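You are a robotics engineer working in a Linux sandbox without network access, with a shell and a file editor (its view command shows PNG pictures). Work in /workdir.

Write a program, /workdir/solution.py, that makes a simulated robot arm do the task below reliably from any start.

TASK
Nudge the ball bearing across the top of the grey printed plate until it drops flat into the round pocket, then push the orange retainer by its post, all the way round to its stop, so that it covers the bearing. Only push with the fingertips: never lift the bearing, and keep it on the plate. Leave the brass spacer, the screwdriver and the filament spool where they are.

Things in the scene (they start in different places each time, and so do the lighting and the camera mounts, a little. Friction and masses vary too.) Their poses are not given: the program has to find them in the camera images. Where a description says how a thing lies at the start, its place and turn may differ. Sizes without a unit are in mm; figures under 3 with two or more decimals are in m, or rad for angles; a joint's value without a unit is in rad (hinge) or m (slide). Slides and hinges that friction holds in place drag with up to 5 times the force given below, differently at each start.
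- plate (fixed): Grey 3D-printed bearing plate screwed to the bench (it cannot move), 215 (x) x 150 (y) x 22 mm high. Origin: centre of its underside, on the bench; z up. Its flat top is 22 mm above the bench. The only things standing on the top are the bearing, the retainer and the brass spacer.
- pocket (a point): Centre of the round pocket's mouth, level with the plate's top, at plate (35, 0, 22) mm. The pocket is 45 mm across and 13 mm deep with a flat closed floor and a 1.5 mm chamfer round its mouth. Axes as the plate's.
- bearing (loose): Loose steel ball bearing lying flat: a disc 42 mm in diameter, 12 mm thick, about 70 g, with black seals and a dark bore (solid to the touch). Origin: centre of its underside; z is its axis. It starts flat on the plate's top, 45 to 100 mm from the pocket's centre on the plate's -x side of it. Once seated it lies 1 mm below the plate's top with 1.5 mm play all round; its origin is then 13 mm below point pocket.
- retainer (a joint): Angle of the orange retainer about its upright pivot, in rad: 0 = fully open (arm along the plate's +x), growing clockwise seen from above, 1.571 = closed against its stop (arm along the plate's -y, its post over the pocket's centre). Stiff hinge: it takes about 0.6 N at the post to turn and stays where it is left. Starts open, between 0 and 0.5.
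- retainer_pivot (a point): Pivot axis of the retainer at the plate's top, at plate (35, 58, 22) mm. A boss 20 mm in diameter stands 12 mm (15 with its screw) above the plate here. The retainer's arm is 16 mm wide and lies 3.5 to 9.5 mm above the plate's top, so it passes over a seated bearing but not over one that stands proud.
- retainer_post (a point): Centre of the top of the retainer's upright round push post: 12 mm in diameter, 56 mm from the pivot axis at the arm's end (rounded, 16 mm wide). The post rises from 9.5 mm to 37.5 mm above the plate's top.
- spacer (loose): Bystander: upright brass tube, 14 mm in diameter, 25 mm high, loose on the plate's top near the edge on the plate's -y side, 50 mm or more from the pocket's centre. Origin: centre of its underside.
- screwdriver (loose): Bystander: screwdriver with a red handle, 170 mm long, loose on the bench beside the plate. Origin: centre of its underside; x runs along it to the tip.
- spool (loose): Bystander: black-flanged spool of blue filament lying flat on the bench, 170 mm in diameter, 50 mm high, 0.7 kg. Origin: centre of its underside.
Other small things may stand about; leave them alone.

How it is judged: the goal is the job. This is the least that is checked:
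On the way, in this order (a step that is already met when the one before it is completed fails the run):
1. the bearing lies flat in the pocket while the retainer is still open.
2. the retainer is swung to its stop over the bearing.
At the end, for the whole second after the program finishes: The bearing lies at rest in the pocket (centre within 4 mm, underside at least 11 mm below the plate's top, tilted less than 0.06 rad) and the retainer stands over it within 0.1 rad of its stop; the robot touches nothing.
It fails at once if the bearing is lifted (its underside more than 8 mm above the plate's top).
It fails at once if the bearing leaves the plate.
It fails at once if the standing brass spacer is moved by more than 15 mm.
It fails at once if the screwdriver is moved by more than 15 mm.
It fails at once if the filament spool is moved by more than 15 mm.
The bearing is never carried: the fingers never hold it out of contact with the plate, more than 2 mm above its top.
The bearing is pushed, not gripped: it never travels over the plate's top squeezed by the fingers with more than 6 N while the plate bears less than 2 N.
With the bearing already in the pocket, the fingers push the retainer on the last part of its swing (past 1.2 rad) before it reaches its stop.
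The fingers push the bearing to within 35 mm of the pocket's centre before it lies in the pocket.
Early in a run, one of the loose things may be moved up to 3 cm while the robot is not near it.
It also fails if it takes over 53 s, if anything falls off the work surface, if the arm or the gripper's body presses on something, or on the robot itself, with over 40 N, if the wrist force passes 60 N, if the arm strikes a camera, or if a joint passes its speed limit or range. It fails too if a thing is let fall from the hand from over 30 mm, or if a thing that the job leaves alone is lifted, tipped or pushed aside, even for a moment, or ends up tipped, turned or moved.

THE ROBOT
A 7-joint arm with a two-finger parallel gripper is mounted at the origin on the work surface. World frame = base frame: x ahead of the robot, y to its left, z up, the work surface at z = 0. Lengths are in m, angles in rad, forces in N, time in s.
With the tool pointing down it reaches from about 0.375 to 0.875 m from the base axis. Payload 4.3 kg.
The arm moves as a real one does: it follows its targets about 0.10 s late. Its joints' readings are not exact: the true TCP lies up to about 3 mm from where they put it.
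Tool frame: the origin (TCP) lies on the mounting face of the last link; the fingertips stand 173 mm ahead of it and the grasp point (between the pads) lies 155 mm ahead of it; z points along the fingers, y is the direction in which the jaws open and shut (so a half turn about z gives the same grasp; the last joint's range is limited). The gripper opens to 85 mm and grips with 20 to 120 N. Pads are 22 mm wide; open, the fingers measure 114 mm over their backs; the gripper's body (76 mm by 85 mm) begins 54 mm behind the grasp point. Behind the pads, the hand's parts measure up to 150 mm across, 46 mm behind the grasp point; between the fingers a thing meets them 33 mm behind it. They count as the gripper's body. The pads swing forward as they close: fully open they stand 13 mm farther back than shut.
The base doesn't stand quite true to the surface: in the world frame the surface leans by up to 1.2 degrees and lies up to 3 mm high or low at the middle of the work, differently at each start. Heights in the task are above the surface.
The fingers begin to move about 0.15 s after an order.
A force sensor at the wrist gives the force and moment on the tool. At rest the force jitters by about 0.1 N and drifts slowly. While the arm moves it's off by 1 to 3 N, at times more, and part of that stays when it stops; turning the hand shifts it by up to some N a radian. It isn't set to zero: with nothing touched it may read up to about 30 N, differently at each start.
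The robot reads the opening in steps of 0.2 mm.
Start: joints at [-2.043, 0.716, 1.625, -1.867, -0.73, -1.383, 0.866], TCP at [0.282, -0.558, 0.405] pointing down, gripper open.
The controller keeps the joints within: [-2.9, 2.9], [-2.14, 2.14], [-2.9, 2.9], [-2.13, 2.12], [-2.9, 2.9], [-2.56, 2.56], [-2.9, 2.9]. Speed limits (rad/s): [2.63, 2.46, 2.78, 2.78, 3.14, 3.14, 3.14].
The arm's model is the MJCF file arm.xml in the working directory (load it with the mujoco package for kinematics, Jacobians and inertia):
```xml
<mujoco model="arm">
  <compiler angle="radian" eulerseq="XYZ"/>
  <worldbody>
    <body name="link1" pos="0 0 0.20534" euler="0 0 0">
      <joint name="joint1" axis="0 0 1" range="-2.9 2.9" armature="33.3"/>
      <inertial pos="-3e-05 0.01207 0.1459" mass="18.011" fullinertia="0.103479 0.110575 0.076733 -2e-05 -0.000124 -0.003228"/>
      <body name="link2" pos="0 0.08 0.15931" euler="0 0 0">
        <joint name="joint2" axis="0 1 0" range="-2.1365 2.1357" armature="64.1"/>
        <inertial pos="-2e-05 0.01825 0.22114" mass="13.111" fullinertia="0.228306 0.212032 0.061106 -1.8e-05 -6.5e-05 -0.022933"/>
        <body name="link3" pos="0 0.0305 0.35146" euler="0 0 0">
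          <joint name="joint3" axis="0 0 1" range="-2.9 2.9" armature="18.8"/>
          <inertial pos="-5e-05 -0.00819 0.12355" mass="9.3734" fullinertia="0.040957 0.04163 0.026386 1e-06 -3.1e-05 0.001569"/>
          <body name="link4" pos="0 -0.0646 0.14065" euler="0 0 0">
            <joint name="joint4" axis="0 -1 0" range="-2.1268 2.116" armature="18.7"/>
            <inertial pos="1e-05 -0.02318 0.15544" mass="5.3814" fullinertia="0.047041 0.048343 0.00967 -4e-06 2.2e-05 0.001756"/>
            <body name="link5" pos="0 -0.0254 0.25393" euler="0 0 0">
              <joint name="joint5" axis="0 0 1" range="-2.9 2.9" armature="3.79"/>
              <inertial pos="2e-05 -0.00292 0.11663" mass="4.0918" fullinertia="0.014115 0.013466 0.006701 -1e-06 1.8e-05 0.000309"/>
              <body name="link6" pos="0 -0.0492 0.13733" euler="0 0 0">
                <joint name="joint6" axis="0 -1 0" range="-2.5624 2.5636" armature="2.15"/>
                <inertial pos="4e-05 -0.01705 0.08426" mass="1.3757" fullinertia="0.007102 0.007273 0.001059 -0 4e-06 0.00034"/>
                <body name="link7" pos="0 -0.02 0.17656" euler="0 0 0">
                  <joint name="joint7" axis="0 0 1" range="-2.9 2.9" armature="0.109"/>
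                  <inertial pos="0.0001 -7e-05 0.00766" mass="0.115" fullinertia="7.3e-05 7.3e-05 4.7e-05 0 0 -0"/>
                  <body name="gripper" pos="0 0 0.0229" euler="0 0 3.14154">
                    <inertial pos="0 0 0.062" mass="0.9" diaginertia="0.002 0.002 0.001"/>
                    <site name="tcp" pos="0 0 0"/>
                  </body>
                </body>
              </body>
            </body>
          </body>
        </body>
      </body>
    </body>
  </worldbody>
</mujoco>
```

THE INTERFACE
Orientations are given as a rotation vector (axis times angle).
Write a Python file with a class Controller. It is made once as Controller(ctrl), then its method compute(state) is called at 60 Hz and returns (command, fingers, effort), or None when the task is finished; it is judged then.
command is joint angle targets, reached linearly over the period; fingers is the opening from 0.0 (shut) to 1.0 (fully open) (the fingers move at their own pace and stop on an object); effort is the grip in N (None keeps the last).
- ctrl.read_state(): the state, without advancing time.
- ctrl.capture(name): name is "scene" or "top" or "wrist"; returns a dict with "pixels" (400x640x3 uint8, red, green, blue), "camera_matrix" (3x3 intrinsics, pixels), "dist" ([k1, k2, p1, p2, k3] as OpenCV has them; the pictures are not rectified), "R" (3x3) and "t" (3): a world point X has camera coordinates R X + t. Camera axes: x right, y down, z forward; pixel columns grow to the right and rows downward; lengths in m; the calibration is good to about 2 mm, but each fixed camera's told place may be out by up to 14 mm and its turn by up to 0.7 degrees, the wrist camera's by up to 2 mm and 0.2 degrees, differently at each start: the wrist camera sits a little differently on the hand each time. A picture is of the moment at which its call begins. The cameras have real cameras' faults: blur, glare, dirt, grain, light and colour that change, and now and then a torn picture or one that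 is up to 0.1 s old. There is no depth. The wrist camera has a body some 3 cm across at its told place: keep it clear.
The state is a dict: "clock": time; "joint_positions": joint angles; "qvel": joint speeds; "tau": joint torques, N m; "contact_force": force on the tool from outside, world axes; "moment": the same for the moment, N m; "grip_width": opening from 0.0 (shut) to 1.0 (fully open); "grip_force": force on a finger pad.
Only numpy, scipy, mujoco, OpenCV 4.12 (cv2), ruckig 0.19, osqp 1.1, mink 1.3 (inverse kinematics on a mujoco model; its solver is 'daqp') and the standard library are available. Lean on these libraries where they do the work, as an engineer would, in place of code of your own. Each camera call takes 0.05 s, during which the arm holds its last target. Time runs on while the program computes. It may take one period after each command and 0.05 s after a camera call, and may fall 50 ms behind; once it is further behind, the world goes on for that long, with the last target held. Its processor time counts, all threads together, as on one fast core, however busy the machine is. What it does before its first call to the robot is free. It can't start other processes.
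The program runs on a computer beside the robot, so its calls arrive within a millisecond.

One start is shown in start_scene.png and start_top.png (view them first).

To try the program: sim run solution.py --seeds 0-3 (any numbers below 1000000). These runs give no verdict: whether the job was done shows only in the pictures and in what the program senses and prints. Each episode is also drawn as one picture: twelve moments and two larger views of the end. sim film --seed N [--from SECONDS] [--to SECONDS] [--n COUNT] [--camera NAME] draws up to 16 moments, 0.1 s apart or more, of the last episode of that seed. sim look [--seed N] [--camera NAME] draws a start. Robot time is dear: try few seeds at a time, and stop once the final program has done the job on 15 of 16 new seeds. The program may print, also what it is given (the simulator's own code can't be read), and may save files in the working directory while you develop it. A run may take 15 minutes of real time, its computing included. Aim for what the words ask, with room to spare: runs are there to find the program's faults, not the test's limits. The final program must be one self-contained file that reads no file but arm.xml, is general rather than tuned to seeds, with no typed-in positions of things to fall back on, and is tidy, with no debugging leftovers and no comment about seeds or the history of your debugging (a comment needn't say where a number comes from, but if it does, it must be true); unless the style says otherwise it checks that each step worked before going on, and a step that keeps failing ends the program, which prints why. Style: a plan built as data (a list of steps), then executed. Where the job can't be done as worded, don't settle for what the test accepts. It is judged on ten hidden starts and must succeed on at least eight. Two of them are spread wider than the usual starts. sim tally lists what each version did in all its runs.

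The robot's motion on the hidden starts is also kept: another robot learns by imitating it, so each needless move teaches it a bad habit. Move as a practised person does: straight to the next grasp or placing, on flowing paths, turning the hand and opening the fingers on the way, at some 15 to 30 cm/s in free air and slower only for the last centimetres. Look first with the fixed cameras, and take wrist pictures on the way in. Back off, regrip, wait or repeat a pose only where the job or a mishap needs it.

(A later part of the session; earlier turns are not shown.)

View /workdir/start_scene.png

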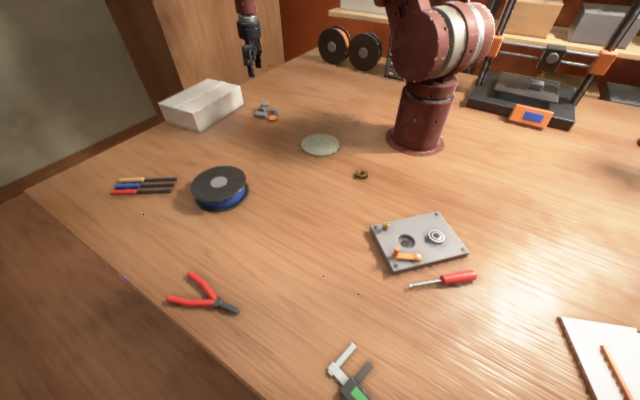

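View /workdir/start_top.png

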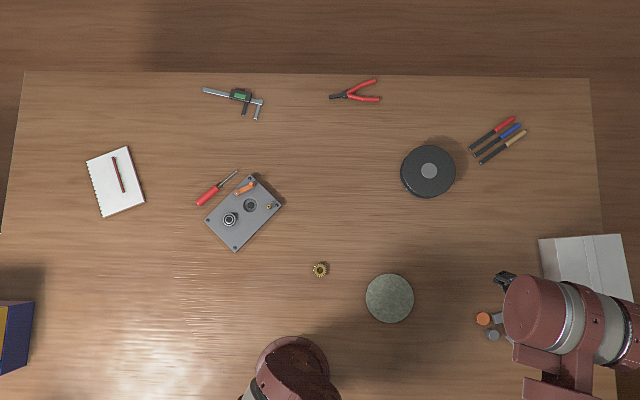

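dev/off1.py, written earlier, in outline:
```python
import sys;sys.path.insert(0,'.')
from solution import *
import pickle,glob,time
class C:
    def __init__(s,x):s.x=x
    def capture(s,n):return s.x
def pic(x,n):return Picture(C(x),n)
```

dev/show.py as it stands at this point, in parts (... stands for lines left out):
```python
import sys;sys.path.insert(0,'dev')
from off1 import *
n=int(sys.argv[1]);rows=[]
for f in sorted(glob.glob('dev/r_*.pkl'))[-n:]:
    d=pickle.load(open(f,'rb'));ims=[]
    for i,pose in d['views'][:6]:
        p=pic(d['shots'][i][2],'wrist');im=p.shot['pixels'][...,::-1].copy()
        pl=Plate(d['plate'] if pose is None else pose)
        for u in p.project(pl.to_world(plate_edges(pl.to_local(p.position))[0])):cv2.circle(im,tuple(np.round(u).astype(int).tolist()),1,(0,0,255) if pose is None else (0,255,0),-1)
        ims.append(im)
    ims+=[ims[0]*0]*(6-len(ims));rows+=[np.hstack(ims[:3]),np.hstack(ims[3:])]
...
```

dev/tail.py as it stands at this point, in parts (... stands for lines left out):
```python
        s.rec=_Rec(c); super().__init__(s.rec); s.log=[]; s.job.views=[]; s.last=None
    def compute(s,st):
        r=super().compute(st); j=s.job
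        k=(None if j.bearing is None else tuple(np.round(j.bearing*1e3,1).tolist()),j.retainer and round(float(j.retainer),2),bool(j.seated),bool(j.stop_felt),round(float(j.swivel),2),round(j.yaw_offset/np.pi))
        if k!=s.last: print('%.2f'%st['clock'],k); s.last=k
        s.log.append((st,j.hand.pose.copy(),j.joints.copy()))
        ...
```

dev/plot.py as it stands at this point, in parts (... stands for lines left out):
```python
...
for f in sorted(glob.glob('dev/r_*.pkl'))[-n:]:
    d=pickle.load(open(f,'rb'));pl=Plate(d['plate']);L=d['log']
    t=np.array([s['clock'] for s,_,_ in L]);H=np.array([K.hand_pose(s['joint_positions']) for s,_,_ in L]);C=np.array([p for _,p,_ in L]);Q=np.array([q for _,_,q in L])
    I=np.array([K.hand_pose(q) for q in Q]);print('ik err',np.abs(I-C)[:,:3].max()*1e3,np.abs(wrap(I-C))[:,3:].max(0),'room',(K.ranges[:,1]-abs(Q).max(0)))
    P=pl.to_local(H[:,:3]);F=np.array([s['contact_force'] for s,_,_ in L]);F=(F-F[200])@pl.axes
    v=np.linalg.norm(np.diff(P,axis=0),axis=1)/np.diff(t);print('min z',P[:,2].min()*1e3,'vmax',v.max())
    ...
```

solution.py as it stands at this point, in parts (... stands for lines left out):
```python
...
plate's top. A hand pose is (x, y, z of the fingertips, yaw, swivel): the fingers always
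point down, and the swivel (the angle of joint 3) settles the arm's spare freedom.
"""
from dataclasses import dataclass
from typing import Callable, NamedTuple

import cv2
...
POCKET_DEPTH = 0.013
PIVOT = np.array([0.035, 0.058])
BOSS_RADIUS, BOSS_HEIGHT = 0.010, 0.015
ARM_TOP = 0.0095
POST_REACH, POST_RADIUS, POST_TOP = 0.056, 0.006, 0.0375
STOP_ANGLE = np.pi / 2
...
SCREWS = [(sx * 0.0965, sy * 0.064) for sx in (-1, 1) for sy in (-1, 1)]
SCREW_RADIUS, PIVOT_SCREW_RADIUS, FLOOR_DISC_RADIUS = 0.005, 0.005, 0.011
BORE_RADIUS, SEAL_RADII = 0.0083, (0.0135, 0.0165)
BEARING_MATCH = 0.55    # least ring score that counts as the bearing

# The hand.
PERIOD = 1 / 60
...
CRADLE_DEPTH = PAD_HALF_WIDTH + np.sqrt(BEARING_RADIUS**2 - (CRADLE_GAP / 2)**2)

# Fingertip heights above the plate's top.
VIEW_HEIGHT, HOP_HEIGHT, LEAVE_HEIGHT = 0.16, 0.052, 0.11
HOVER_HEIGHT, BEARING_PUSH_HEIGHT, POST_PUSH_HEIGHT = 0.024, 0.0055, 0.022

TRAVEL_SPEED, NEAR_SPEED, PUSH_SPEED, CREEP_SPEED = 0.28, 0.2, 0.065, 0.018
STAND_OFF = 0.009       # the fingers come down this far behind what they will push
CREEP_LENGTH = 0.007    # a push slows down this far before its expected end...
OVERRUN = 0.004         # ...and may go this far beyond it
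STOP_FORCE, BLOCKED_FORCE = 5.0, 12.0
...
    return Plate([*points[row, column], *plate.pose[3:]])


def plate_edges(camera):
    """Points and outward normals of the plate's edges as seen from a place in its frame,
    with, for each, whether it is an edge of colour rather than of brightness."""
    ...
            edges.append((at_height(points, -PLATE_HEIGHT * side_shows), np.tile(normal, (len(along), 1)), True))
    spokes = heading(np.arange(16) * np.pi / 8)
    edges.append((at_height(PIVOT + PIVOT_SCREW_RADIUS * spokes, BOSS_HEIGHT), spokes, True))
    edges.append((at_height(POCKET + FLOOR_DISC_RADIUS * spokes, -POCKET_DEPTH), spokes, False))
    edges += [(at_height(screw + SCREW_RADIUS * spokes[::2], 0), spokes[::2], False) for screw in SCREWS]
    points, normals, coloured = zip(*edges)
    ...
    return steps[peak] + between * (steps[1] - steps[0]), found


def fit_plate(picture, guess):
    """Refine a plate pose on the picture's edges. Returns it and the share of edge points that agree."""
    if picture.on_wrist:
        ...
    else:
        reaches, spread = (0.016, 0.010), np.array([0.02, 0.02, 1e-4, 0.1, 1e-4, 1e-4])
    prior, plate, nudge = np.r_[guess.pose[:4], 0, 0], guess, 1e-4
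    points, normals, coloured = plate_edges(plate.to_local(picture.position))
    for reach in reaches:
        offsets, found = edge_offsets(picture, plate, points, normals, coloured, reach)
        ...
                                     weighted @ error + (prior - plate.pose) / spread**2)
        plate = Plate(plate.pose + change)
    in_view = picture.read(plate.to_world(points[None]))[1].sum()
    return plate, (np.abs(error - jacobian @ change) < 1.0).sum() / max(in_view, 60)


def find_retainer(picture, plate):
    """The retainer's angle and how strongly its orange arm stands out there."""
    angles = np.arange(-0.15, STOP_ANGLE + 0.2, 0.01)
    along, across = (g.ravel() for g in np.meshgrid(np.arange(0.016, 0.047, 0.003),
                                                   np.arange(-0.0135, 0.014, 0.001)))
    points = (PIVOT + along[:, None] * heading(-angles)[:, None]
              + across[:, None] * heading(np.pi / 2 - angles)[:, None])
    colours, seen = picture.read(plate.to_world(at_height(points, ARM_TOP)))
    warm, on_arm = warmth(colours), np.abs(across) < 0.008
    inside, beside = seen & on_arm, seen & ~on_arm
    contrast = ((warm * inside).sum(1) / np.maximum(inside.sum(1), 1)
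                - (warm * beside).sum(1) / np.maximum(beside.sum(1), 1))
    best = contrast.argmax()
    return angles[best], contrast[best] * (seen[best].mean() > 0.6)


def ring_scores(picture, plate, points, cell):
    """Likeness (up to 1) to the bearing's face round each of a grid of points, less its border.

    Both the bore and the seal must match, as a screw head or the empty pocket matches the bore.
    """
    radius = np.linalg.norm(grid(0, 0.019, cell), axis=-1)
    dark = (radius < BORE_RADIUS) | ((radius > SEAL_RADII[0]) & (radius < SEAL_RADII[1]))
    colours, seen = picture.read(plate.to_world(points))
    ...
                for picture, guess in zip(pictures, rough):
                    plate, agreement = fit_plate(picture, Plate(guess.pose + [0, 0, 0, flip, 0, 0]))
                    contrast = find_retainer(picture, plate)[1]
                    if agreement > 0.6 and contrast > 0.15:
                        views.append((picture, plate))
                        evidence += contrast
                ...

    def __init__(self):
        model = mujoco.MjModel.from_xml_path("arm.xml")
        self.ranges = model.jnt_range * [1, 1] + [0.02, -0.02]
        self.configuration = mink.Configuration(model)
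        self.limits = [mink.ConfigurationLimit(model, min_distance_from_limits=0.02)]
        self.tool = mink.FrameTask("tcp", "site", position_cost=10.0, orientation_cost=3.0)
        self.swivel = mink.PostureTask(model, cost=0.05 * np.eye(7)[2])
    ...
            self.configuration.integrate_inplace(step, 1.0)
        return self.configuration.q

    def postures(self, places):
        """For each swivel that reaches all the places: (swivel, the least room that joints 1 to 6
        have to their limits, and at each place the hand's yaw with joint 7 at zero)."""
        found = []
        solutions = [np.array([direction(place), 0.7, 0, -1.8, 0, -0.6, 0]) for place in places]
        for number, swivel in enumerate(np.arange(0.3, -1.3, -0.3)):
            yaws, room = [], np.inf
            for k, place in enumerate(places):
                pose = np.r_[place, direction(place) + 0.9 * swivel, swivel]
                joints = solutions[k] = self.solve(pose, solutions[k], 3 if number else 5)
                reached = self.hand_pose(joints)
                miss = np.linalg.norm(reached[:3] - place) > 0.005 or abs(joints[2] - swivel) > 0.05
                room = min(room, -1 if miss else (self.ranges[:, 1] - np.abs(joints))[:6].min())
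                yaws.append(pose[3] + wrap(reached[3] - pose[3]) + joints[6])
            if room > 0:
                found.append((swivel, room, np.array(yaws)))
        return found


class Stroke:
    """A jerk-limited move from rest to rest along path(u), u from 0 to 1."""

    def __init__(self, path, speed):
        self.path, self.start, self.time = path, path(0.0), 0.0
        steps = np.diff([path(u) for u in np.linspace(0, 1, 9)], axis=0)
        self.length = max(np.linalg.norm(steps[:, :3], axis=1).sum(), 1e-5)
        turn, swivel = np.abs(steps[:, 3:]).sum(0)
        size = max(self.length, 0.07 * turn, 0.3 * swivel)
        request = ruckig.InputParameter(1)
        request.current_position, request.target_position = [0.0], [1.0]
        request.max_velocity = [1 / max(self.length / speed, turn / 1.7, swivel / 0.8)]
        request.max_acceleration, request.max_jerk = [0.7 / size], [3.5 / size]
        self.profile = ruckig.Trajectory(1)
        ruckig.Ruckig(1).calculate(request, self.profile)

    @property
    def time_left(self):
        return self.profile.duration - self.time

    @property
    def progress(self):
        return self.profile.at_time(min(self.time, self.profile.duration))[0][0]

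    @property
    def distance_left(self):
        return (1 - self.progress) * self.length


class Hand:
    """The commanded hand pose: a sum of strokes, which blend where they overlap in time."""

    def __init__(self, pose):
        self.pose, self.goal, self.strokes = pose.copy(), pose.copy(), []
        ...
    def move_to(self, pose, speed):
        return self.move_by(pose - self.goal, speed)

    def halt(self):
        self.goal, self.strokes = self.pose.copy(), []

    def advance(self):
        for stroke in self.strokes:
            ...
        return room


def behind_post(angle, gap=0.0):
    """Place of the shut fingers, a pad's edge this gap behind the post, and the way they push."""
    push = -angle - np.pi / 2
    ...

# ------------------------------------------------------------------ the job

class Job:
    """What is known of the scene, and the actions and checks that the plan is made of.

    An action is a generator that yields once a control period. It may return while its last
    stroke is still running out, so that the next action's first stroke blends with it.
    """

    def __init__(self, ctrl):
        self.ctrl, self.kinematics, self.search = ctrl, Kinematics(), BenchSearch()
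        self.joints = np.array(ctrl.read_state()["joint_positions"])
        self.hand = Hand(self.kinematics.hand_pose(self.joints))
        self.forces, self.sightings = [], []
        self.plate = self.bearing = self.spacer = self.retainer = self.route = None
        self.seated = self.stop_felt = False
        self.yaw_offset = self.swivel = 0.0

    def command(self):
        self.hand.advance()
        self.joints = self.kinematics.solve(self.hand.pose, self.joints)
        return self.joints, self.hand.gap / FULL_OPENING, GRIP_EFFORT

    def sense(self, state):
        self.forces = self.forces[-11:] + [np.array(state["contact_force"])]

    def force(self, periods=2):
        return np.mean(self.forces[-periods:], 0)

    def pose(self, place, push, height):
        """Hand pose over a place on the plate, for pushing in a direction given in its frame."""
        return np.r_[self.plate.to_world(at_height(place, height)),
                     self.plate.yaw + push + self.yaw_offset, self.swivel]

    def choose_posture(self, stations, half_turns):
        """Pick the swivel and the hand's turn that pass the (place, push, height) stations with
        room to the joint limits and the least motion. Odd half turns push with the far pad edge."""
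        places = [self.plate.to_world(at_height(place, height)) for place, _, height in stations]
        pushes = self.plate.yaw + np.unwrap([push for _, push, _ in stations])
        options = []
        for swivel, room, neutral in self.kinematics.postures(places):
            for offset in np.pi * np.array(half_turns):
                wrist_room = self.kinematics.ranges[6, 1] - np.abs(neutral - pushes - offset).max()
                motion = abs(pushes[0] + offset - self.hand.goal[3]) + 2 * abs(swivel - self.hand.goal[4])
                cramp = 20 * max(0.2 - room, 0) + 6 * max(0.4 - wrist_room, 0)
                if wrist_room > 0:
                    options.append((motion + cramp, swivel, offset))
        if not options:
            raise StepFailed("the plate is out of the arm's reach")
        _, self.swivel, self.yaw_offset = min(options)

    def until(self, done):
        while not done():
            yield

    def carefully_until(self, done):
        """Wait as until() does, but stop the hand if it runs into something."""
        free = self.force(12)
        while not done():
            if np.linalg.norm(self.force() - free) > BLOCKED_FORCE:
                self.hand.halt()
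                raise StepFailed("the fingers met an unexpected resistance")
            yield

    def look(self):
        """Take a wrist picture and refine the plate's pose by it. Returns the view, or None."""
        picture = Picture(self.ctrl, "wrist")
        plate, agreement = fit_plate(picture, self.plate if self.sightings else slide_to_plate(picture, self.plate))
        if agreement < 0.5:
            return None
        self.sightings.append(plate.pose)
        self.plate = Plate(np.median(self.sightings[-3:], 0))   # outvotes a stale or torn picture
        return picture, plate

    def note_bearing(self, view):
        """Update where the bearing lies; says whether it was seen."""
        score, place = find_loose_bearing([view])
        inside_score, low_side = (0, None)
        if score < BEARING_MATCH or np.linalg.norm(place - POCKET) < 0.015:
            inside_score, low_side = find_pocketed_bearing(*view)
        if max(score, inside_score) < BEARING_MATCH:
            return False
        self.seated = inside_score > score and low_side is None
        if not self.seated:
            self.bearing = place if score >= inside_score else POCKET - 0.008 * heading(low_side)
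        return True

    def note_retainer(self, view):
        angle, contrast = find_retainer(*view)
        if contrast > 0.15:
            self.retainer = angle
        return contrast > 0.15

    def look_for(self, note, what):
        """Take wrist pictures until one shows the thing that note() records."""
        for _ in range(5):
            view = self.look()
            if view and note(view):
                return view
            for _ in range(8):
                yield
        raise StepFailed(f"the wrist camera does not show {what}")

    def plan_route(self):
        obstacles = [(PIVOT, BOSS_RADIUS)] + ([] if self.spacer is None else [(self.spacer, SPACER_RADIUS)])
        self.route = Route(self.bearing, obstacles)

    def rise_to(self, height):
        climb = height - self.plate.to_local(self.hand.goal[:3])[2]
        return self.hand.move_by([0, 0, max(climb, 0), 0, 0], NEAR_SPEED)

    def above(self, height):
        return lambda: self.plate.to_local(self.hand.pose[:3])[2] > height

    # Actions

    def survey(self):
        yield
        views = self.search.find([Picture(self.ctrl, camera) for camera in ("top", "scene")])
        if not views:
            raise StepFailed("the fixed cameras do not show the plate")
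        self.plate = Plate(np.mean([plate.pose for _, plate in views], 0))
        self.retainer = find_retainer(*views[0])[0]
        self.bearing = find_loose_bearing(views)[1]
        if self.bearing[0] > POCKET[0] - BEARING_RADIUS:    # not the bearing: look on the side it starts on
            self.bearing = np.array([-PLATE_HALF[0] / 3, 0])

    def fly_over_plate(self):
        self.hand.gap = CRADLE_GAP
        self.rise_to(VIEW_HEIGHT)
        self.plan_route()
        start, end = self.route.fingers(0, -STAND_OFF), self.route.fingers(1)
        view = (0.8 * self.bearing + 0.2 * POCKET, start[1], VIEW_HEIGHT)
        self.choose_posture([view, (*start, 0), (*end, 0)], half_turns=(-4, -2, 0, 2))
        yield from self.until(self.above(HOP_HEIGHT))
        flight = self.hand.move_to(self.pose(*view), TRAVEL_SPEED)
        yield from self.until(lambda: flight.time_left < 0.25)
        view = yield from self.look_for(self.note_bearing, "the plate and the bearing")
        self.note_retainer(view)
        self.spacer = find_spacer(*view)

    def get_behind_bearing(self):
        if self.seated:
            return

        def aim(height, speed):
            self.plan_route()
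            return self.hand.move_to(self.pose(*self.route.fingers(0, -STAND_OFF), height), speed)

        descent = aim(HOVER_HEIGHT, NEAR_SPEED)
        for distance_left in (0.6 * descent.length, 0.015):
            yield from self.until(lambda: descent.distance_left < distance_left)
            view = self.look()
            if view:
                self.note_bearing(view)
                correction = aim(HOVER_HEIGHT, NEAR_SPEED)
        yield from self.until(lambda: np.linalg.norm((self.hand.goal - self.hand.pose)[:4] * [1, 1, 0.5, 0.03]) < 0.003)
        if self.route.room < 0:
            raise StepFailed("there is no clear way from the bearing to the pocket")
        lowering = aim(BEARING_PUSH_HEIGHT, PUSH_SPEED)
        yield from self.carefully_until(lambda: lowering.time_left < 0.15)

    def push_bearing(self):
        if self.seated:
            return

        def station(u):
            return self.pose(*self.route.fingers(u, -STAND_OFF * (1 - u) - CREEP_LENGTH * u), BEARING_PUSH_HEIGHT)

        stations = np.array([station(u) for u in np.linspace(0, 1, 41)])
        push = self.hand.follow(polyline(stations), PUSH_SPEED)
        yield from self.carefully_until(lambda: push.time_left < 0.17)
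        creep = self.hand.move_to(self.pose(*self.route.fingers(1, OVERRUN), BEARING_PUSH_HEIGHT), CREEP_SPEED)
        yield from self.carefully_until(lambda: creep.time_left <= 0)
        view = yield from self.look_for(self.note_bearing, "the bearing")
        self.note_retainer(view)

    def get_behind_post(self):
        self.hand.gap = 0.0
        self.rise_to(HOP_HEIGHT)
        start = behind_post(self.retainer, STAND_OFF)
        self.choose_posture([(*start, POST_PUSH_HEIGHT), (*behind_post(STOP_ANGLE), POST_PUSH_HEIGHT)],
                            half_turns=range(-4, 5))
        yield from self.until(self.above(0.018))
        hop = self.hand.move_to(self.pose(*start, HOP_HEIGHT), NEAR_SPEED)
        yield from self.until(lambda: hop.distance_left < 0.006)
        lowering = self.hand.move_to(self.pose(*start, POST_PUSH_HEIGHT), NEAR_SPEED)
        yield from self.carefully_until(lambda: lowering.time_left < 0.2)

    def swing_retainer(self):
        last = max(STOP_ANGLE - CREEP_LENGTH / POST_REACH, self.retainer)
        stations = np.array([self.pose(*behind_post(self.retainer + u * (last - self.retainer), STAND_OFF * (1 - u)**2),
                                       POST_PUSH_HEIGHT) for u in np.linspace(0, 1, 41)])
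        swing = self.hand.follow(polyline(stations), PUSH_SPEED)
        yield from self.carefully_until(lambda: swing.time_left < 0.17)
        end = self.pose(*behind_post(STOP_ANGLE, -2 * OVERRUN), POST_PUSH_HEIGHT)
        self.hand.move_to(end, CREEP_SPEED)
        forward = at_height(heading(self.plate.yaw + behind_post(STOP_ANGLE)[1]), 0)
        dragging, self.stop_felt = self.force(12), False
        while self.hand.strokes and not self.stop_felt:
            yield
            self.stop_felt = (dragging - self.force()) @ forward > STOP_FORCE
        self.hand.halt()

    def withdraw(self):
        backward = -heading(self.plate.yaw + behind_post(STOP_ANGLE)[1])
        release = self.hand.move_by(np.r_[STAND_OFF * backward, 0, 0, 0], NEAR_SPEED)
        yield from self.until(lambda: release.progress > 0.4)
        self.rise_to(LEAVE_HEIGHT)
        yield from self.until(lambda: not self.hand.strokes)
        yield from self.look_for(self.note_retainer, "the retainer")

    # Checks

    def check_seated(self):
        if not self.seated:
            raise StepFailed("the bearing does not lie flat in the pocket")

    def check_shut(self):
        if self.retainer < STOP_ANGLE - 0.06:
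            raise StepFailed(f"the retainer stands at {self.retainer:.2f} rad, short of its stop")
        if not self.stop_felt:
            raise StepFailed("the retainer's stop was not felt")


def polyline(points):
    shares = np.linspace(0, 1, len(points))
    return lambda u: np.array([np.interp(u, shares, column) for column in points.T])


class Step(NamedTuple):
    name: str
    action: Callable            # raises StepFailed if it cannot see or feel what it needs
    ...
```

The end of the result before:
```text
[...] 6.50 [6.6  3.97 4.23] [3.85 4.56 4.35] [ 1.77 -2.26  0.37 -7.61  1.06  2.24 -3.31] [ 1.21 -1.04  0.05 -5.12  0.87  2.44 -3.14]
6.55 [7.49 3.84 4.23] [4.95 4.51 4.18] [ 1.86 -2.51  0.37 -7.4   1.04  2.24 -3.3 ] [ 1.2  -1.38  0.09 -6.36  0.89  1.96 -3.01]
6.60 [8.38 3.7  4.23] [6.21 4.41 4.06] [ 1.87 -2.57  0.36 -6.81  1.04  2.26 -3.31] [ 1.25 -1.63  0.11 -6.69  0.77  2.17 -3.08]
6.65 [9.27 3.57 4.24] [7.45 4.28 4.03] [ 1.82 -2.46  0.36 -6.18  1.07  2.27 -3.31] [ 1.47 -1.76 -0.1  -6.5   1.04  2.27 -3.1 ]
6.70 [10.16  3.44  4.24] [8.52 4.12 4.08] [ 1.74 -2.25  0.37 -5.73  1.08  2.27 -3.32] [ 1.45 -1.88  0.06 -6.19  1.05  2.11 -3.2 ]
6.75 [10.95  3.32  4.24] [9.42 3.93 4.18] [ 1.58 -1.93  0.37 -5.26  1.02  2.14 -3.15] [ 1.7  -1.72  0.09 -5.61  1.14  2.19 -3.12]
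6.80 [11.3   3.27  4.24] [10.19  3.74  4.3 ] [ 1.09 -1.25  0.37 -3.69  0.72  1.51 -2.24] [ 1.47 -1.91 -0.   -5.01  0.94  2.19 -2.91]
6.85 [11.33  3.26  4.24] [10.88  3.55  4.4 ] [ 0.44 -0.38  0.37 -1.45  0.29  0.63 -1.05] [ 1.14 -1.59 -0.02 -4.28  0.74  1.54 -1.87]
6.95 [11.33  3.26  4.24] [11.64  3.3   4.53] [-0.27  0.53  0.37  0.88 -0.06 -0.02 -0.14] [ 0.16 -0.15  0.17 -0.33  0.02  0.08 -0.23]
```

```bash
cd /workdir; python3 - <<'E'
s=open('solution.py').read()
def rep(a,b):
    global s
    assert s.count(a)==1,(a,s.count(a)); s=s.replace(a,b)
def between(a,b,new):
    global s
    i=s.index(a);j=s.index(b,i);s=s[:i]+new+s[j:]
rep("from dataclasses import dataclass\n","")
rep("ARM_TOP = 0.0095","ARM_HALF_WIDTH, ARM_MID_HEIGHT = 0.008, 0.0065")
between("VIEW_HEIGHT, HOP","TRAVEL_SPEED","""FLIGHT_HEIGHT, VIEW_HEIGHT, HOVER_HEIGHT = 0.185, 0.13, 0.026
BEARING_PUSH_HEIGHT, POST_PUSH_HEIGHT = 0.0062, 0.022
HOP_HEIGHT, LEAVE_HEIGHT = 0.052, 0.11

""")
rep("CREEP_LENGTH = 0.007 ","CREEP_LENGTH = 0.011 ")
rep("def plate_edges(camera):","def plate_edges(camera, pocket_empty):")
rep("    edges.append((at_height(POCKET + FLOOR","    if pocket_empty:\n        edges.append((at_height(POCKET + FLOOR")
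rep("def fit_plate(picture, guess):","def fit_plate(picture, guess, pocket_empty=True):")
rep("plate_edges(plate.to_local(picture.position))","plate_edges(plate.to_local(picture.position), pocket_empty)")
rep("""    return plate, (np.abs(error - jacobian @ change) < 1.0).sum() / max(in_view, 60)""",
"""    tolerance = 2.0 if picture.on_wrist else 1.0
    return plate, (np.abs(error - jacobian @ change) < tolerance).sum() / max(in_view, 60)""")
between("def find_retainer","def ring_scores",'''def find_retainer(picture, plate):
    """The retainer's angle and how strongly its orange arm stands out there."""
    angles = np.arange(-0.15, STOP_ANGLE + 0.2, 0.01)
    along, across = (g.ravel() for g in np.meshgrid(np.arange(0.016, 0.044, 0.003),
                                                   np.arange(-0.0135, 0.014, 0.001)))
    points = (PIVOT + along[:, None] * heading(-angles)[:, None]
              + across[:, None] * heading(np.pi / 2 - angles)[:, None])
    colours, seen = picture.read(plate.to_world(at_height(points, ARM_MID_HEIGHT)))
    warm, on_arm = warmth(colours), np.abs(across) < ARM_HALF_WIDTH
    inside, beside = seen & on_arm, seen & ~on_arm

    def contrasts(values):
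        return ((values * inside).sum(1) / np.maximum(inside.sum(1), 1)
                - (values * beside).sum(1) / np.maximum(beside.sum(1), 1)) * (seen.mean(1) > 0.4)

    rough = contrasts(warm)
    arm_level = np.percentile(warm[rough.argmax(), on_arm], 30)
    best = contrasts(np.minimum(warm, arm_level)).argmax()  # the arm's shaded side is redder than its top
    return angles[best], rough[best] * (seen[best].mean() > 0.6)


''')
rep("self.ranges = model.jnt_range * [1, 1] + [0.02, -0.02]","margin = 0.03\n        self.reach = np.abs(model.jnt_range).min(1) - margin")
rep("min_distance_from_limits=0.02","min_distance_from_limits=margin")
between("    def postures","class Stroke",'''    def postures(self, places):
        """For each swivel: the swivel, and at each place both the least room that joints 1 to 6
        have to their limits and the hand's yaw with joint 7 at zero."""
        solutions = [np.array([direction(place), 0.7, 0, -1.8, 0, -0.6, 0]) for place in places]
        for number, swivel in enumerate(np.arange(0.6, -1.3, -0.3)):
            rooms, yaws = [], []
            for k, place in enumerate(places):
                pose = np.r_[place, direction(place) + 0.9 * swivel, swivel]
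                joints = solutions[k] = self.solve(pose, solutions[k], 3 if number else 5)
                reached = self.hand_pose(joints)
                missed = np.linalg.norm(reached[:3] - place) > 0.005 or abs(joints[2] - swivel) > 0.05
                rooms.append(-1 if missed else (self.reach - np.abs(joints))[:6].min())
                yaws.append(pose[3] + wrap(reached[3] - pose[3]) + joints[6])
            yield swivel, np.array(rooms), np.array(yaws)


class Posture(NamedTuple):
    """How the arm is held for one push. An odd number of half turns pushes with the pads' far edge."""
    swivel: float
    half_turns: int


def choose_postures(kinematics, start, places, pushes):
    """Postures for the two pushes that need the least turning and keep clear of the joint limits.

    places and pushes are the fingertip positions and push directions at the beginning and end
    of the first push, then of the second; start is the hand's present pose.
    """
    options = ([], [])
    for swivel, rooms, neutral_yaws in kinematics.postures(places):
        for found, ends, turns in zip(options, (np.s_[:2], np.s_[2:]), (range(-6, 7, 2), range(-6, 7))):
            for half_turns in turns:    # the bearing is pushed where the wrist camera sees it: even turns
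                yaws = pushes[ends] + np.pi * half_turns
                room, wrist_room = rooms[ends].min(), kinematics.reach[6] - np.abs(neutral_yaws[ends] - yaws).max()
                if min(room, wrist_room) > 0:
                    cramp = 15 * max(0.15 - room, 0) + 5 * max(0.35 - wrist_room, 0)
                    found.append((Posture(swivel, half_turns), yaws, cramp))
    if not all(options):
        raise StepFailed("the plate is out of the arm's reach")

    def effort(pair):
        (first, first_yaws, first_cramp), (second, second_yaws, second_cramp) = pair
        return (0.5 * abs(first_yaws[0] - start[3]) + abs(first.swivel - start[4]) + first_cramp
                + abs(second_yaws[0] - first_yaws[1]) + 3 * abs(second.swivel - first.swivel) + second_cramp)

    return [posture for posture, _, _ in min(itertools.product(*options), key=effort)]


''')
rep("from typing import","import itertools\nfrom typing import")
rep("turn / 1.7, swivel / 0.8)","(turn + 0.7 * swivel) / 2.0, swivel / 1.0)")
rep('''    def halt(self):
        self.goal, self.strokes = self.pose.copy(), []
''','''    def halt_at(self, pose):
        self.pose, self.goal, self.strokes = pose.copy(), pose.copy(), []
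''')
between("class Job:","def polyline",'''class Job:
    """What is known of the scene, and the actions and checks that the plan is made of.

    An action is a generator that yields once a control period. It may return while its last
    stroke is still running out, so that the next action's first stroke blends with it.
    """

    def __init__(self, ctrl):
        self.ctrl, self.kinematics, self.search = ctrl, Kinematics(), BenchSearch()
        self.joints = self.measured_joints = np.array(ctrl.read_state()["joint_positions"])
        self.hand = Hand(self.kinematics.hand_pose(self.joints))
        self.forces, self.sightings = collections.deque(maxlen=24), []
        self.plate = self.bearing = self.spacer = self.retainer = self.route = None
        self.bearing_posture = self.post_posture = None
        self.pocket_empty, self.seated, self.stop_felt = True, False, False

    def sense(self, state):
        self.measured_joints = np.array(state["joint_positions"])
        self.forces.append(np.array(state["contact_force"]))

    def command(self):
        self.hand.advance()
        self.joints = self.kinematics.solve(self.hand.pose, self.joints)
        return self.joints, self.hand.gap / FULL_OPENING, GRIP_EFFORT

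    # Moving and feeling

    def pose(self, place, push, height, posture):
        """Hand pose over a place on the plate, for pushing in a direction given in its frame."""
        return np.r_[self.plate.to_world(at_height(place, height)),
                     self.plate.yaw + push + np.pi * posture.half_turns, posture.swivel]

    def bearing_pose(self, share, ahead, height=BEARING_PUSH_HEIGHT):
        return self.pose(*self.route.fingers(share, ahead), height, self.bearing_posture)

    def post_pose(self, angle, gap, height=POST_PUSH_HEIGHT):
        return self.pose(*behind_post(angle, gap), height, self.post_posture)

    def height(self, pose):
        return self.plate.to_local(pose[:3])[2]

    def rise_to(self, height):
        self.hand.move_by([0, 0, max(height - self.height(self.hand.goal), 0), 0, 0], NEAR_SPEED)

    def force(self):
        return np.mean(list(self.forces)[-2:], 0)

    def carefully_until(self, done):
        """Wait as until() does, but stop the hand where it is if the force on it jumps."""
        while not done():
            if np.linalg.norm(self.force() - np.mean(list(self.forces)[:8], 0)) > BLOCKED_FORCE:
                self.hand.halt_at(np.r_[self.kinematics.hand_pose(self.measured_joints)[:3], self.hand.pose[3:]])
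                raise StepFailed("the fingers met an unexpected resistance")
            yield

    def plan_route(self):
        obstacles = [(PIVOT + share * POST_REACH * heading(-self.retainer), BOSS_RADIUS) for share in (0, 0.5, 1)]
        if self.spacer is not None:
            obstacles.append((self.spacer, SPACER_RADIUS))
        self.route = Route(self.bearing, obstacles)

    def plan_postures(self):
        stations = [self.route.fingers(0, -STAND_OFF), self.route.fingers(1),
                    behind_post(self.retainer, STAND_OFF), behind_post(STOP_ANGLE)]
        places, pushes = map(np.array, zip(*stations))
        self.bearing_posture, self.post_posture = choose_postures(
            self.kinematics, self.hand.goal, self.plate.to_world(at_height(places, 0)), self.plate.yaw + pushes)

    # Looking through the wrist camera

    def look(self):
        """Take a picture and refine the plate's pose by it. Returns the view, or None."""
        picture = Picture(self.ctrl, "wrist")
        guess = self.plate if self.sightings else slide_to_plate(picture, self.plate)
        plate, agreement = fit_plate(picture, guess, self.pocket_empty)
        if agreement < 0.5:
            return None
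        self.sightings = self.sightings[-2:] + [plate.pose]
        self.plate = Plate(np.median(self.sightings, 0))    # outvotes a stale or torn picture
        return picture, plate

    def look_for(self, note, what):
        """Take pictures until note() is satisfied by one, and return that view."""
        for _ in range(5):
            view = self.look()
            if view and note(view):
                return view
            for _ in range(8):
                yield
        raise StepFailed(f"the wrist camera does not show {what}")

    def plate_confirmed(self, view=None):
        return sum(np.linalg.norm(pose[:3] - self.plate.pose[:3]) < 0.002 for pose in self.sightings) >= 2

    def note_bearing(self, view):
        """Update where the bearing lies; says whether it was seen."""
        score, place = find_loose_bearing([view])
        inside_score, low_side = 0, None
        if score < BEARING_MATCH or np.linalg.norm(place - POCKET) < BEARING_RADIUS:
            inside_score, low_side = find_pocketed_bearing(*view)
        if max(score, inside_score) < BEARING_MATCH:
            return False
        self.seated = inside_score > score and low_side is None
        if not self.seated:
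            self.bearing = place if score >= inside_score else POCKET - 0.008 * heading(low_side)
        return True

    def note_retainer(self, view):
        """Update the retainer's angle; says whether it was seen."""
        angle, contrast = find_retainer(*view)
        if contrast > RETAINER_CONTRAST:
            self.retainer = angle
        return contrast > RETAINER_CONTRAST

    # Actions

    def survey(self):
        yield
        views = self.search.find([Picture(self.ctrl, camera) for camera in ("top", "scene")])
        if not views:
            raise StepFailed("the fixed cameras do not show the plate")
        self.plate = Plate(np.mean([plate.pose for _, plate in views], 0))
        self.retainer = find_retainer(*views[0])[0]
        self.bearing = find_loose_bearing(views)[1]

    def fly_over_plate(self):
        self.hand.gap = CRADLE_GAP
        self.plan_route()
        self.plan_postures()
        self.rise_to(VIEW_HEIGHT)
        yield from until(lambda: self.height(self.hand.pose) > HOP_HEIGHT)
        over = 0.8 * self.bearing + 0.2 * POCKET, self.route.fingers(0)[1]
        flight = self.hand.move_to(self.pose(*over, FLIGHT_HEIGHT, self.bearing_posture), TRAVEL_SPEED)
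        yield from until(lambda: flight.time_left < 0.45)
        self.hand.move_to(self.pose(*over, VIEW_HEIGHT, self.bearing_posture), NEAR_SPEED / 2)
        yield from until(lambda: flight.time_left < 0.03)
        view = yield from self.look_for(self.note_bearing, "the plate and the bearing")
        self.note_retainer(view)
        self.spacer = find_spacer(*view)

    def get_behind_bearing(self):
        if self.seated:
            return

        def aim(height, speed):
            self.plan_route()
            return self.hand.move_to(self.bearing_pose(0, -STAND_OFF, height), speed)

        def lined_up():
            rest = self.hand.goal - self.hand.pose
            return np.linalg.norm(rest[:2]) + CRADLE_DEPTH * abs(rest[3]) < 0.007

        descent = aim(HOVER_HEIGHT, NEAR_SPEED)
        for share in (0.25, 0.8):
            yield from until(lambda: descent.progress > share)
            view = self.look()
            if view:
                self.note_bearing(view)
                aim(HOVER_HEIGHT, NEAR_SPEED)
        if not self.plate_confirmed():
            yield from self.look_for(self.plate_confirmed, "the plate in one place twice")
            aim(HOVER_HEIGHT, NEAR_SPEED)
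        if self.route.room < 0:
            raise StepFailed("there is no clear way from the bearing to the pocket")
        yield from until(lined_up)
        lowering = aim(BEARING_PUSH_HEIGHT, LOWERING_SPEED)
        yield from self.carefully_until(lambda: lowering.time_left < 0.2)

    def push_bearing(self):
        if self.seated:
            return
        self.pocket_empty = False
        push = self.hand.follow(polyline([self.bearing_pose(u, -STAND_OFF * (1 - u) - CREEP_LENGTH * u)
                                          for u in np.linspace(0, 1, 41)]), PUSH_SPEED)
        yield from self.carefully_until(lambda: push.time_left < 0.3)
        self.hand.move_to(self.bearing_pose(1, OVERRUN), CREEP_SPEED)
        yield from self.carefully_until(lambda: not self.hand.strokes)
        view = yield from self.look_for(self.note_bearing, "the bearing")
        self.note_retainer(view)

    def get_behind_post(self):
        self.hand.gap = 0.0
        self.rise_to(HOP_HEIGHT)
        yield from until(lambda: self.height(self.hand.pose) > BEARING_HEIGHT)
        hop = self.hand.move_to(self.post_pose(self.retainer, STAND_OFF, HOP_HEIGHT), NEAR_SPEED)
        yield from until(lambda: hop.time_left < 0.3)
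        lowering = self.hand.move_to(self.post_pose(self.retainer, STAND_OFF), NEAR_SPEED)
        yield from self.carefully_until(lambda: lowering.time_left < 0.25)

    def swing_retainer(self):
        sweep = max(STOP_ANGLE - self.retainer - CREEP_LENGTH / POST_REACH, 0)
        swing = self.hand.follow(polyline([self.post_pose(self.retainer + u * sweep, STAND_OFF * (1 - u)**2)
                                           for u in np.linspace(0, 1, 41)]), PUSH_SPEED)
        yield from self.carefully_until(lambda: swing.time_left < 0.3)
        self.hand.move_to(self.post_pose(STOP_ANGLE, -2 * OVERRUN), CREEP_SPEED)
        dragging, backward, self.stop_felt = np.mean(self.forces, 0), self.plate.axes[:, 0], False
        while self.hand.strokes and not self.stop_felt:
            yield
            self.stop_felt = (self.force() - dragging) @ backward > STOP_FORCE
        self.hand.halt_at(self.hand.pose)

    def withdraw(self):
        release = self.hand.move_by(np.r_[STAND_OFF * self.plate.axes[:, 0], 0, 0], NEAR_SPEED)
        yield from until(lambda: release.progress > 0.3)
        self.rise_to(LEAVE_HEIGHT)
        yield from until(lambda: not self.hand.strokes)
        yield from self.look_for(self.note_retainer, "the retainer")

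    # Checks

    def check_seated(self):
        if not self.seated:
            raise StepFailed("the bearing does not lie flat in the pocket")

    def check_shut(self):
        if self.retainer < STOP_ANGLE - 0.08:
            raise StepFailed(f"the retainer stands at {self.retainer:.2f} rad, short of its stop")
        if not self.stop_felt:
            raise StepFailed("the retainer's stop was not felt")


''')
between("def polyline","class Step(","")
rep("def behind_post",'''def polyline(poses):
    """A path through evenly spaced poses."""
    shares, columns = np.linspace(0, 1, len(poses)), np.transpose(poses)
    return lambda u: np.array([np.interp(u, shares, column) for column in columns])


def until(done):
    while not done():
        yield


def behind_post''')
between("\n    @property\n    def distance_left","\n\nclass Hand","")
rep("self.length = max(","length = max(");s=s.replace("self.length","length")
rep("import itertools","import collections\nimport itertools")
rep("TRAVEL_SPEED, NEAR_SPEED, PUSH_SPEED, CREEP_SPEED = 0.28, 0.2, 0.065, 0.018","TRAVEL_SPEED, NEAR_SPEED = 0.28, 0.2\nLOWERING_SPEED, PUSH_SPEED, CREEP_SPEED = 0.05, 0.065, 0.018")
rep("BEARING_MATCH = 0.55    # least ring score that counts as the bearing","BEARING_MATCH = 0.55        # least ring score that counts as the bearing\nRETAINER_CONTRAST = 0.15    # least contrast in warmth that counts as the retainer's arm")
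rep("contrast > 0.15:","contrast > RETAINER_CONTRAST:")
open('solution.py','w').write(s)
E
sed -i 's/,round(float(j.swivel),2),round(j.yaw_offset\/np.pi))/,str([p and (round(float(p[0]),1),p[1]) for p in (j.bearing_posture,j.post_posture)]))/' dev/tail.py
sed -i 's/plate_edges(pl.to_local(p.position))/plate_edges(pl.to_local(p.position),True)/' dev/show.py; sed -i 's/K.ranges\[:,1\]/K.reach/' dev/plot.py
cat > dev/off4.py <<'E'
import sys;sys.path.insert(0,'dev')
from off1 import *
import solution as S
for f in sorted(glob.glob('dev/r_*.pkl'))[-int(sys.argv[1]):]:
    d=pickle.load(open(f,'rb'));print(f)
    for i,pose in d['views']:
        p=pic(d['shots'][i][2],'wrist');pl,a=fit_plate(p,Plate(d['plate'] if pose is None else pose),len([1 for j,_ in d['views'] if j<i])<3)
        sc=[];o=S.ring_scores
        def rs(*a):
            r=o(*a);sc.append(r[0].max());return r
        S.ring_scores=rs;find_loose_bearing([(p,pl)]);find_pocketed_bearing(p,pl);S.ring_scores=o
        print('  %.2f'%d['shots'][i][1]['clock'],show(pl),'agree %.2f'%a,'ret',np.array(find_retainer(p,pl)),'loose %.2f flat %.2f tilt %.2f'%(sc[0],sc[1],max(sc[2:])))
E
python3 dev/off4.py 2
cat > dev/sweep.py <<'E'
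# kinematics-only sweep of the motion plan with vision stubbed out
import sys;sys.path.insert(0,'.')
import solution as S, numpy as np
from solution import *
np.set_printoptions(precision=2,suppress=True,linewidth=200)
q0=np.array([-2.043, 0.716, 1.625, -1.867, -0.73, -1.383, 0.866]);VM=np.array([2.63, 2.46, 2.78, 2.78, 3.14, 3.14, 3.14])
class C:
    def read_state(s):return dict(joint_positions=q0)
rng=np.random.default_rng(int(sys.argv[1]))
for n in range(int(sys.argv[2])):
    xy=np.array([rng.uniform(.43,.72),rng.uniform(-.2,.25)]);yaw=rng.uniform(0,2*np.pi)
    while 1:
        b=POCKET-rng.uniform(.045,.1)*heading(rng.uniform(-.6,.6));b2=b+rng.uniform(0,.03)*heading(rng.uniform(0,6.3))
        if abs(b[1])<.05 and abs(b2[1])<.05 and np.linalg.norm(b2-POCKET)>.045 and np.linalg.norm(b2-PIVOT)>.04:break
    th=rng.uniform(0,.5);c=Controller(C());j=c.job
    def survey(s):
        yield
        s.plate=Plate([*xy,.022,yaw,0,0]);s.retainer=th;s.bearing=b
    def nb(v):
        j.bearing=b2;j.seated=not j.pocket_empty;return True
    j.look=lambda:(0,0);j.note_bearing=nb;j.note_retainer=lambda v:True;j.plate_confirmed=lambda v=None:True;S.find_spacer=lambda *a:None
    c.run=c.execute([p._replace(action=survey) if k==0 else p._replace(check=None) for k,p in enumerate(PLAN)]);S.print=lambda *a:None if 'Done' in a[0] else print(*a)
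    Q=[];P=[]
    while (r:=c.compute(dict(joint_positions=j.joints,contact_force=np.zeros(3)))) is not None:Q.append(r[0].copy());P.append(j.hand.pose.copy())
    if len(Q)<20:print('FAIL',xy,yaw);continue
    Q=np.array(Q);P=np.array(P);I=np.array([j.kinematics.hand_pose(q) for q in Q]);e=abs(wrap(I-P))
    L=j.plate.to_local(P[:,:3]);post=PIVOT+POST_REACH*heading(-th);k=np.where(L[:,2]<.01)[0][-1];k2=k+np.where(L[k:,2]>.045)[0][0];k2+=np.where(L[k2:,2]<.030)[0][0]
    def clr(i,cen):
        o=cen-L[i,:2];a=P[i,3]-yaw;return np.linalg.norm(np.maximum(abs(np.array([o@heading(a),o@heading(a+np.pi/2)]))-[.011,.0145],0))
    cl=min(max(clr(i,post)-.006,L[i,2]-.0375) for i in range(k,k2))
    print(xy,'%4d'%np.degrees(yaw),np.array(j.bearing_posture),np.array(j.post_posture),'T %.1f v %.2f acc %.1f room %.2f err %.1f mm yaw %.2f sw %.2f postclr %.1f'%(len(Q)/60,(abs(np.diff(Q,axis=0))*60/VM).max(),abs(np.diff(Q,2,axis=0)).max()*3600,(j.kinematics.reach-abs(Q)).min(),e[:,:3].max()*1e3,e[:,3].max(),e[:,4].max(),cl*1e3))
E
python3 dev/sweep.py 0 50
```

```text
dev/r_1799217299772.pkl
  2.98 [514.64  51.44  24.75] [160.99  -0.19   0.1 ] agree 0.73 ret [0.34 0.58] loose 0.68 flat 0.21 tilt 0.26
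  3.57 [514.96  52.19  23.48] [160.97  -0.47   0.03] agree 0.90 ret [0.33 0.59] loose 0.87 flat 0.20 tilt 0.25
  4.00 [515.14  52.47  23.31] [160.93  -0.34  -0.  ] agree 0.70 ret [1.53 0.  ] loose 0.92 flat 0.25 tilt 0.33
  6.75 [515.86  50.72  24.32] [160.65  -0.13  -0.12] agree 0.71 ret [0.36 0.65] loose 0.41 flat 0.95 tilt 0.74
  11.93 [513.12  57.36  22.65] [160.83  -0.55   0.03] agree 0.96 ret [1.57 0.54] loose 0.54 flat 0.54 tilt 0.58
dev/r_1799217313948.pkl
  3.57 [605.68 -95.39  25.51] [185.44  -0.     0.  ] agree 0.91 ret [-0.03  0.25] loose 0.75 flat 0.18 tilt 0.23
  4.15 [605.32 -95.16  25.6 ] [185.5    0.05   0.16] agree 0.85 ret [0.01 0.2 ] loose 0.85 flat 0.20 tilt 0.23
  4.57 [605.43 -95.13  25.35] [185.41   0.01  -0.08] agree 0.87 ret [0.   0.12] loose 0.84 flat 0.24 tilt 0.25
  6.87 [605.63 -95.14  24.43] [185.42   0.13  -0.19] agree 0.68 ret [0.07 0.13] loose 0.60 flat 0.88 tilt 0.84
  7.05 [605.9  -95.45  25.42] [185.39   0.03  -0.08] agree 0.70 ret [0.09 0.14] loose 0.56 flat 0.88 tilt 0.82
  12.17 [606.41 -95.58  26.9 ] [185.31   0.17  -0.03] agree 0.89 ret [1.49 0.52] loose 0.43 flat 0.46 tilt 0.48
  15.12 [606.64 -95.44  26.69] [185.31   0.12  -0.01] agree 0.87 ret [1.48 0.48] loose 0.45 flat 0.46 tilt 0.48
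  18.07 [606.39 -95.55  26.83] [185.31   0.17  -0.02] agree 0.90 ret [1.49 0.54] loose 0.44 flat 0.47 tilt 0.49
[ 0.61 -0.08]   14 [0.6 0. ] [0.6 1. ] T 10.8 v 0.35 acc 6.3 room 0.09 err 0.0 mm yaw 0.00 sw 0.00 postclr 8.8
[0.59 0.22]  293 [ 0.6 -2. ] [ 0.6 -1. ] T 11.4 v 0.67 acc 75.3 room -0.01 err 0.1 mm yaw 0.00 sw 0.49 postclr 8.8
[0.68 0.04]  107 [0.6 0. ] [0.6 0. ] T 11.1 v 0.71 acc 10.9 room 0.05 err 0.0 mm yaw 0.00 sw 0.00 postclr 8.8
[ 0.61 -0.03]  358 [ 0. -2.] [ 0. -1.] T 11.6 v 0.49 acc 6.4 room 0.08 err 0.0 mm yaw 0.00 sw 0.00 postclr 8.8
[0.47 0.12]  189 [-0.9 -2. ] [-0.9 -1. ] T 11.5 v 0.79 acc 9.8 room -0.01 err 0.0 mm yaw 0.00 sw 0.00 postclr 8.8
[0.54 0.2 ]   81 [-0.3  0. ] [-0.3  0. ] T 11.6 v 0.72 acc 56.4 room -0.01 err 0.0 mm yaw 0.00 sw 0.27 postclr 8.9
[ 0.68 -0.17]  121 [0.3 0. ] [0.3 0. ] T 10.8 v 0.67 acc 7.9 room 0.19 err 0.0 mm yaw 0.00 sw 0.00 postclr 8.8
[ 0.55 -0.11]   32 [-0.3  0. ] [-0.3  1. ] T 10.8 v 0.57 acc 8.9 room 0.11 err 0.0 mm yaw 0.00 sw 0.00 postclr 8.9
[ 0.54 -0.15]  226 [ 0. -2.] [ 0. -1.] T 11.6 v 0.72 acc 10.2 room 0.13 err 0.0 mm yaw 0.00 sw 0.00 postclr 8.8
[0.61 0.25]  341 [ 0.3 -2. ] [ 0.3 -1. ] T 11.9 v 0.62 acc 61.0 room -0.01 err 0.1 mm yaw 0.00 sw 0.36 postclr 8.8
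[0.55 0.13]  256 [-0.3 -2. ] [-0.3 -1. ] T 11.4 v 0.70 acc 10.9 room 0.00 err 0.0 mm yaw 0.00 sw 0.00 postclr 8.8
[0.43 0.19]  353 [-0.6 -2. ] [-0.6 -1. ] T 11.4 v 0.86 acc 70.1 room -0.01 err 0.1 mm yaw 0.00 sw 0.60 postclr 8.8
[ 0.57 -0.1 ]  288 [ 0.3 -2. ] [ 0.3 -1. ] T 11.3 v 0.70 acc 10.7 room 0.06 err 0.0 mm yaw 0.00 sw 0.00 postclr 8.8
[0.44 0.13]  221 [-0.6 -2. ] [-0.6 -1. ] T 10.8 v 0.74 acc 39.3 room -0.01 err 0.0 mm yaw 0.00 sw 0.29 postclr 8.8
[ 0.7  -0.17]  302 [ 0.6 -2. ] [ 0.6 -1. ] T 11.1 v 0.70 acc 10.9 room 0.17 err 0.0 mm yaw 0.00 sw 0.00 postclr 8.9
[ 0.47 -0.07]  211 [-0.6 -2. ] [-0.6 -1. ] T 11.1 v 0.77 acc 9.9 room 0.06 err 0.0 mm yaw 0.00 sw 0.00 postclr 8.8
[0.67 0.08]  345 [ 0.6 -2. ] [ 0.6 -1. ] T 11.3 v 0.65 acc 7.4 room 0.01 err 0.0 mm yaw 0.00 sw 0.00 postclr 8.9
[0.55 0.21]   15 [-0.3  0. ] [-0.3  1. ] T 11.6 v 0.67 acc 54.8 room -0.01 err 0.0 mm yaw 0.00 sw 0.31 postclr 8.8
[0.45 0.09]   98 [-0.3  0. ] [-0.6  0. ] T 12.0 v 0.59 acc 30.0 room -0.01 err 0.0 mm yaw 0.00 sw 0.09 postclr 8.8
[ 0.54 -0.01]  175 [-0.9 -2. ] [-0.9 -1. ] T 11.5 v 0.68 acc 8.7 room 0.12 err 0.0 mm yaw 0.00 sw 0.00 postclr 8.8
[0.69 0.03]  123 [0.6 0. ] [0.6 1. ] T 11.4 v 0.58 acc 8.8 room 0.10 err 0.0 mm yaw 0.00 sw 0.00 postclr 8.8
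[0.62 0.23]  333 [ 0.3 -2. ] [ 0.3 -1. ] T 11.7 v 0.60 acc 58.2 room -0.01 err 0.1 mm yaw 0.00 sw 0.33 postclr 8.8
[ 0.64 -0.12]  142 [0.3 0. ] [0. 0.] T 11.6 v 0.50 acc 8.1 room 0.17 err 0.0 mm yaw 0.00 sw 0.00 postclr 8.8
[ 0.58 -0.16]  353 [ 0. -2.] [ 0. -1.] T 10.6 v 0.62 acc 9.3 room 0.13 err 0.0 mm yaw 0.00 sw 0.00 postclr 8.9
[ 0.52 -0.12]  242 [ 0. -2.] [ 0. -1.] T 10.8 v 0.69 acc 51.8 room 0.00 err 0.0 mm yaw 0.00 sw 0.12 postclr 8.8
[0.68 0.01]  328 [ 0.6 -2. ] [ 0.6 -1. ] T 11.5 v 0.58 acc 7.1 room 0.06 err 0.0 mm yaw 0.00 sw 0.00 postclr 8.8
[0.68 0.09]  178 [-1.2 -2. ] [-1.2 -1. ] T 11.4 v 0.69 acc 7.8 room 0.14 err 0.0 mm yaw 0.00 sw 0.00 postclr 8.8
[0.58 0.16]   33 [0. 0.] [0. 1.] T 11.8 v 0.59 acc 47.0 room -0.01 err 0.0 mm yaw 0.00 sw 0.22 postclr 8.8
[0.48 0.23]  288 [ 0. -2.] [ 0. -1.] T 11.7 v 0.86 acc 72.7 room -0.01 err 0.1 mm yaw 0.00 sw 0.71 postclr 8.8
[0.45 0.18]  137 [-1.2 -2. ] [-1.2  0. ] T 13.2 v 0.87 acc 109.1 room -0.01 err 0.1 mm yaw 0.00 sw 0.32 postclr 8.9
[ 0.68 -0.16]  255 [ 0.6 -2. ] [ 0.6 -1. ] T 11.3 v 0.63 acc 7.2 room 0.15 err 0.0 mm yaw 0.00 sw 0.00 postclr 8.8
[ 0.54 -0.01]  194 [-0.6 -2. ] [-0.6 -1. ] T 10.5 v 0.75 acc 10.3 room 0.09 err 0.0 mm yaw 0.00 sw 0.00 postclr 8.8
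[0.47 0.12]  295 [-0.6 -2. ] [-0.6 -1. ] T 11.3 v 0.73 acc 54.6 room -0.01 err 0.0 mm yaw 0.00 sw 0.33 postclr 8.8
[0.58 0.14]  328 [ 0. -2.] [ 0. -1.] T 11.2 v 0.64 acc 31.6 room -0.01 err 0.0 mm yaw 0.00 sw 0.13 postclr 8.8
[ 0.6  -0.16]  140 [0.3 0. ] [0. 0.] T 11.0 v 0.51 acc 8.1 room 0.13 err 0.0 mm yaw 0.00 sw 0.00 postclr 8.8
[0.47 0.22]  246 [-0.3 -2. ] [-0.3 -1. ] T 11.6 v 0.84 acc 87.5 room -0.01 err 0.1 mm yaw 0.00 sw 0.64 postclr 8.8
[0.6  0.17]  191 [-0.9 -2. ] [-0.9 -1. ] T 12.0 v 0.75 acc 8.6 room 0.04 err 0.0 mm yaw 0.00 sw 0.00 postclr 8.8
[ 0.64 -0.07]   68 [0.6 0. ] [0.6 1. ] T 11.2 v 0.54 acc 7.1 room 0.12 err 0.0 mm yaw 0.00 sw 0.00 postclr 8.8
[ 0.63 -0.05]   63 [0.3 0. ] [0.3 0. ] T 11.1 v 0.72 acc 10.7 room 0.10 err 0.0 mm yaw 0.00 sw 0.00 postclr 8.8
[ 0.58 -0.19]   58 [0.3 0. ] [0.3 1. ] T 10.6 v 0.53 acc 6.0 room 0.18 err 0.0 mm yaw 0.00 sw 0.00 postclr 8.8
[0.43 0.12]  258 [-0.6 -2. ] [-0.6 -1. ] T 11.4 v 0.74 acc 49.5 room -0.01 err 0.0 mm yaw 0.00 sw 0.34 postclr 8.8
[0.54 0.25]  332 [ 0. -2.] [ 0. -1.] T 12.1 v 0.72 acc 77.2 room -0.01 err 0.1 mm yaw 0.00 sw 0.45 postclr 8.8
[0.67 0.06]  171 [0.3 0. ] [0.3 0. ] T 11.2 v 0.62 acc 7.8 room 0.07 err 0.0 mm yaw 0.00 sw 0.00 postclr 8.9
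[ 0.71 -0.15]  162 [0.6 0. ] [0.6 0. ] T 11.2 v 0.63 acc 9.9 room 0.19 err 0.0 mm yaw 0.00 sw 0.00 postclr 8.8
[ 0.45 -0.04]  187 [-1.2 -2. ] [-1.2 -1. ] T 11.9 v 0.73 acc 11.2 room 0.13 err 0.0 mm yaw 0.00 sw 0.00 postclr 8.8
[0.68 0.17]  140 [0.6 0. ] [0.6 1. ] T 11.6 v 0.38 acc 6.0 room 0.01 err 0.0 mm yaw 0.00 sw 0.00 postclr 8.8
[0.63 0.21]  296 [ 0.6 -2. ] [ 0.6 -1. ] T 11.5 v 0.71 acc 57.7 room -0.01 err 0.1 mm yaw 0.00 sw 0.33 postclr 8.8
[0.49 0.22]   34 [-0.3  0. ] [-0.3  1. ] T 11.7 v 0.75 acc 45.5 room -0.01 err 0.1 mm yaw 0.00 sw 0.45 postclr 8.9
[0.48 0.06]  345 [-0.9 -2. ] [-0.9 -1. ] T 11.1 v 0.53 acc 5.8 room 0.03 err 0.0 mm yaw 0.00 sw 0.00 postclr 8.8
[0.66 0.2 ]  227 [-0.3 -2. ] [-0.3 -1. ] T 11.9 v 0.72 acc 9.3 room 0.02 err 0.0 mm yaw 0.00 sw 0.00 postclr 8.8
```

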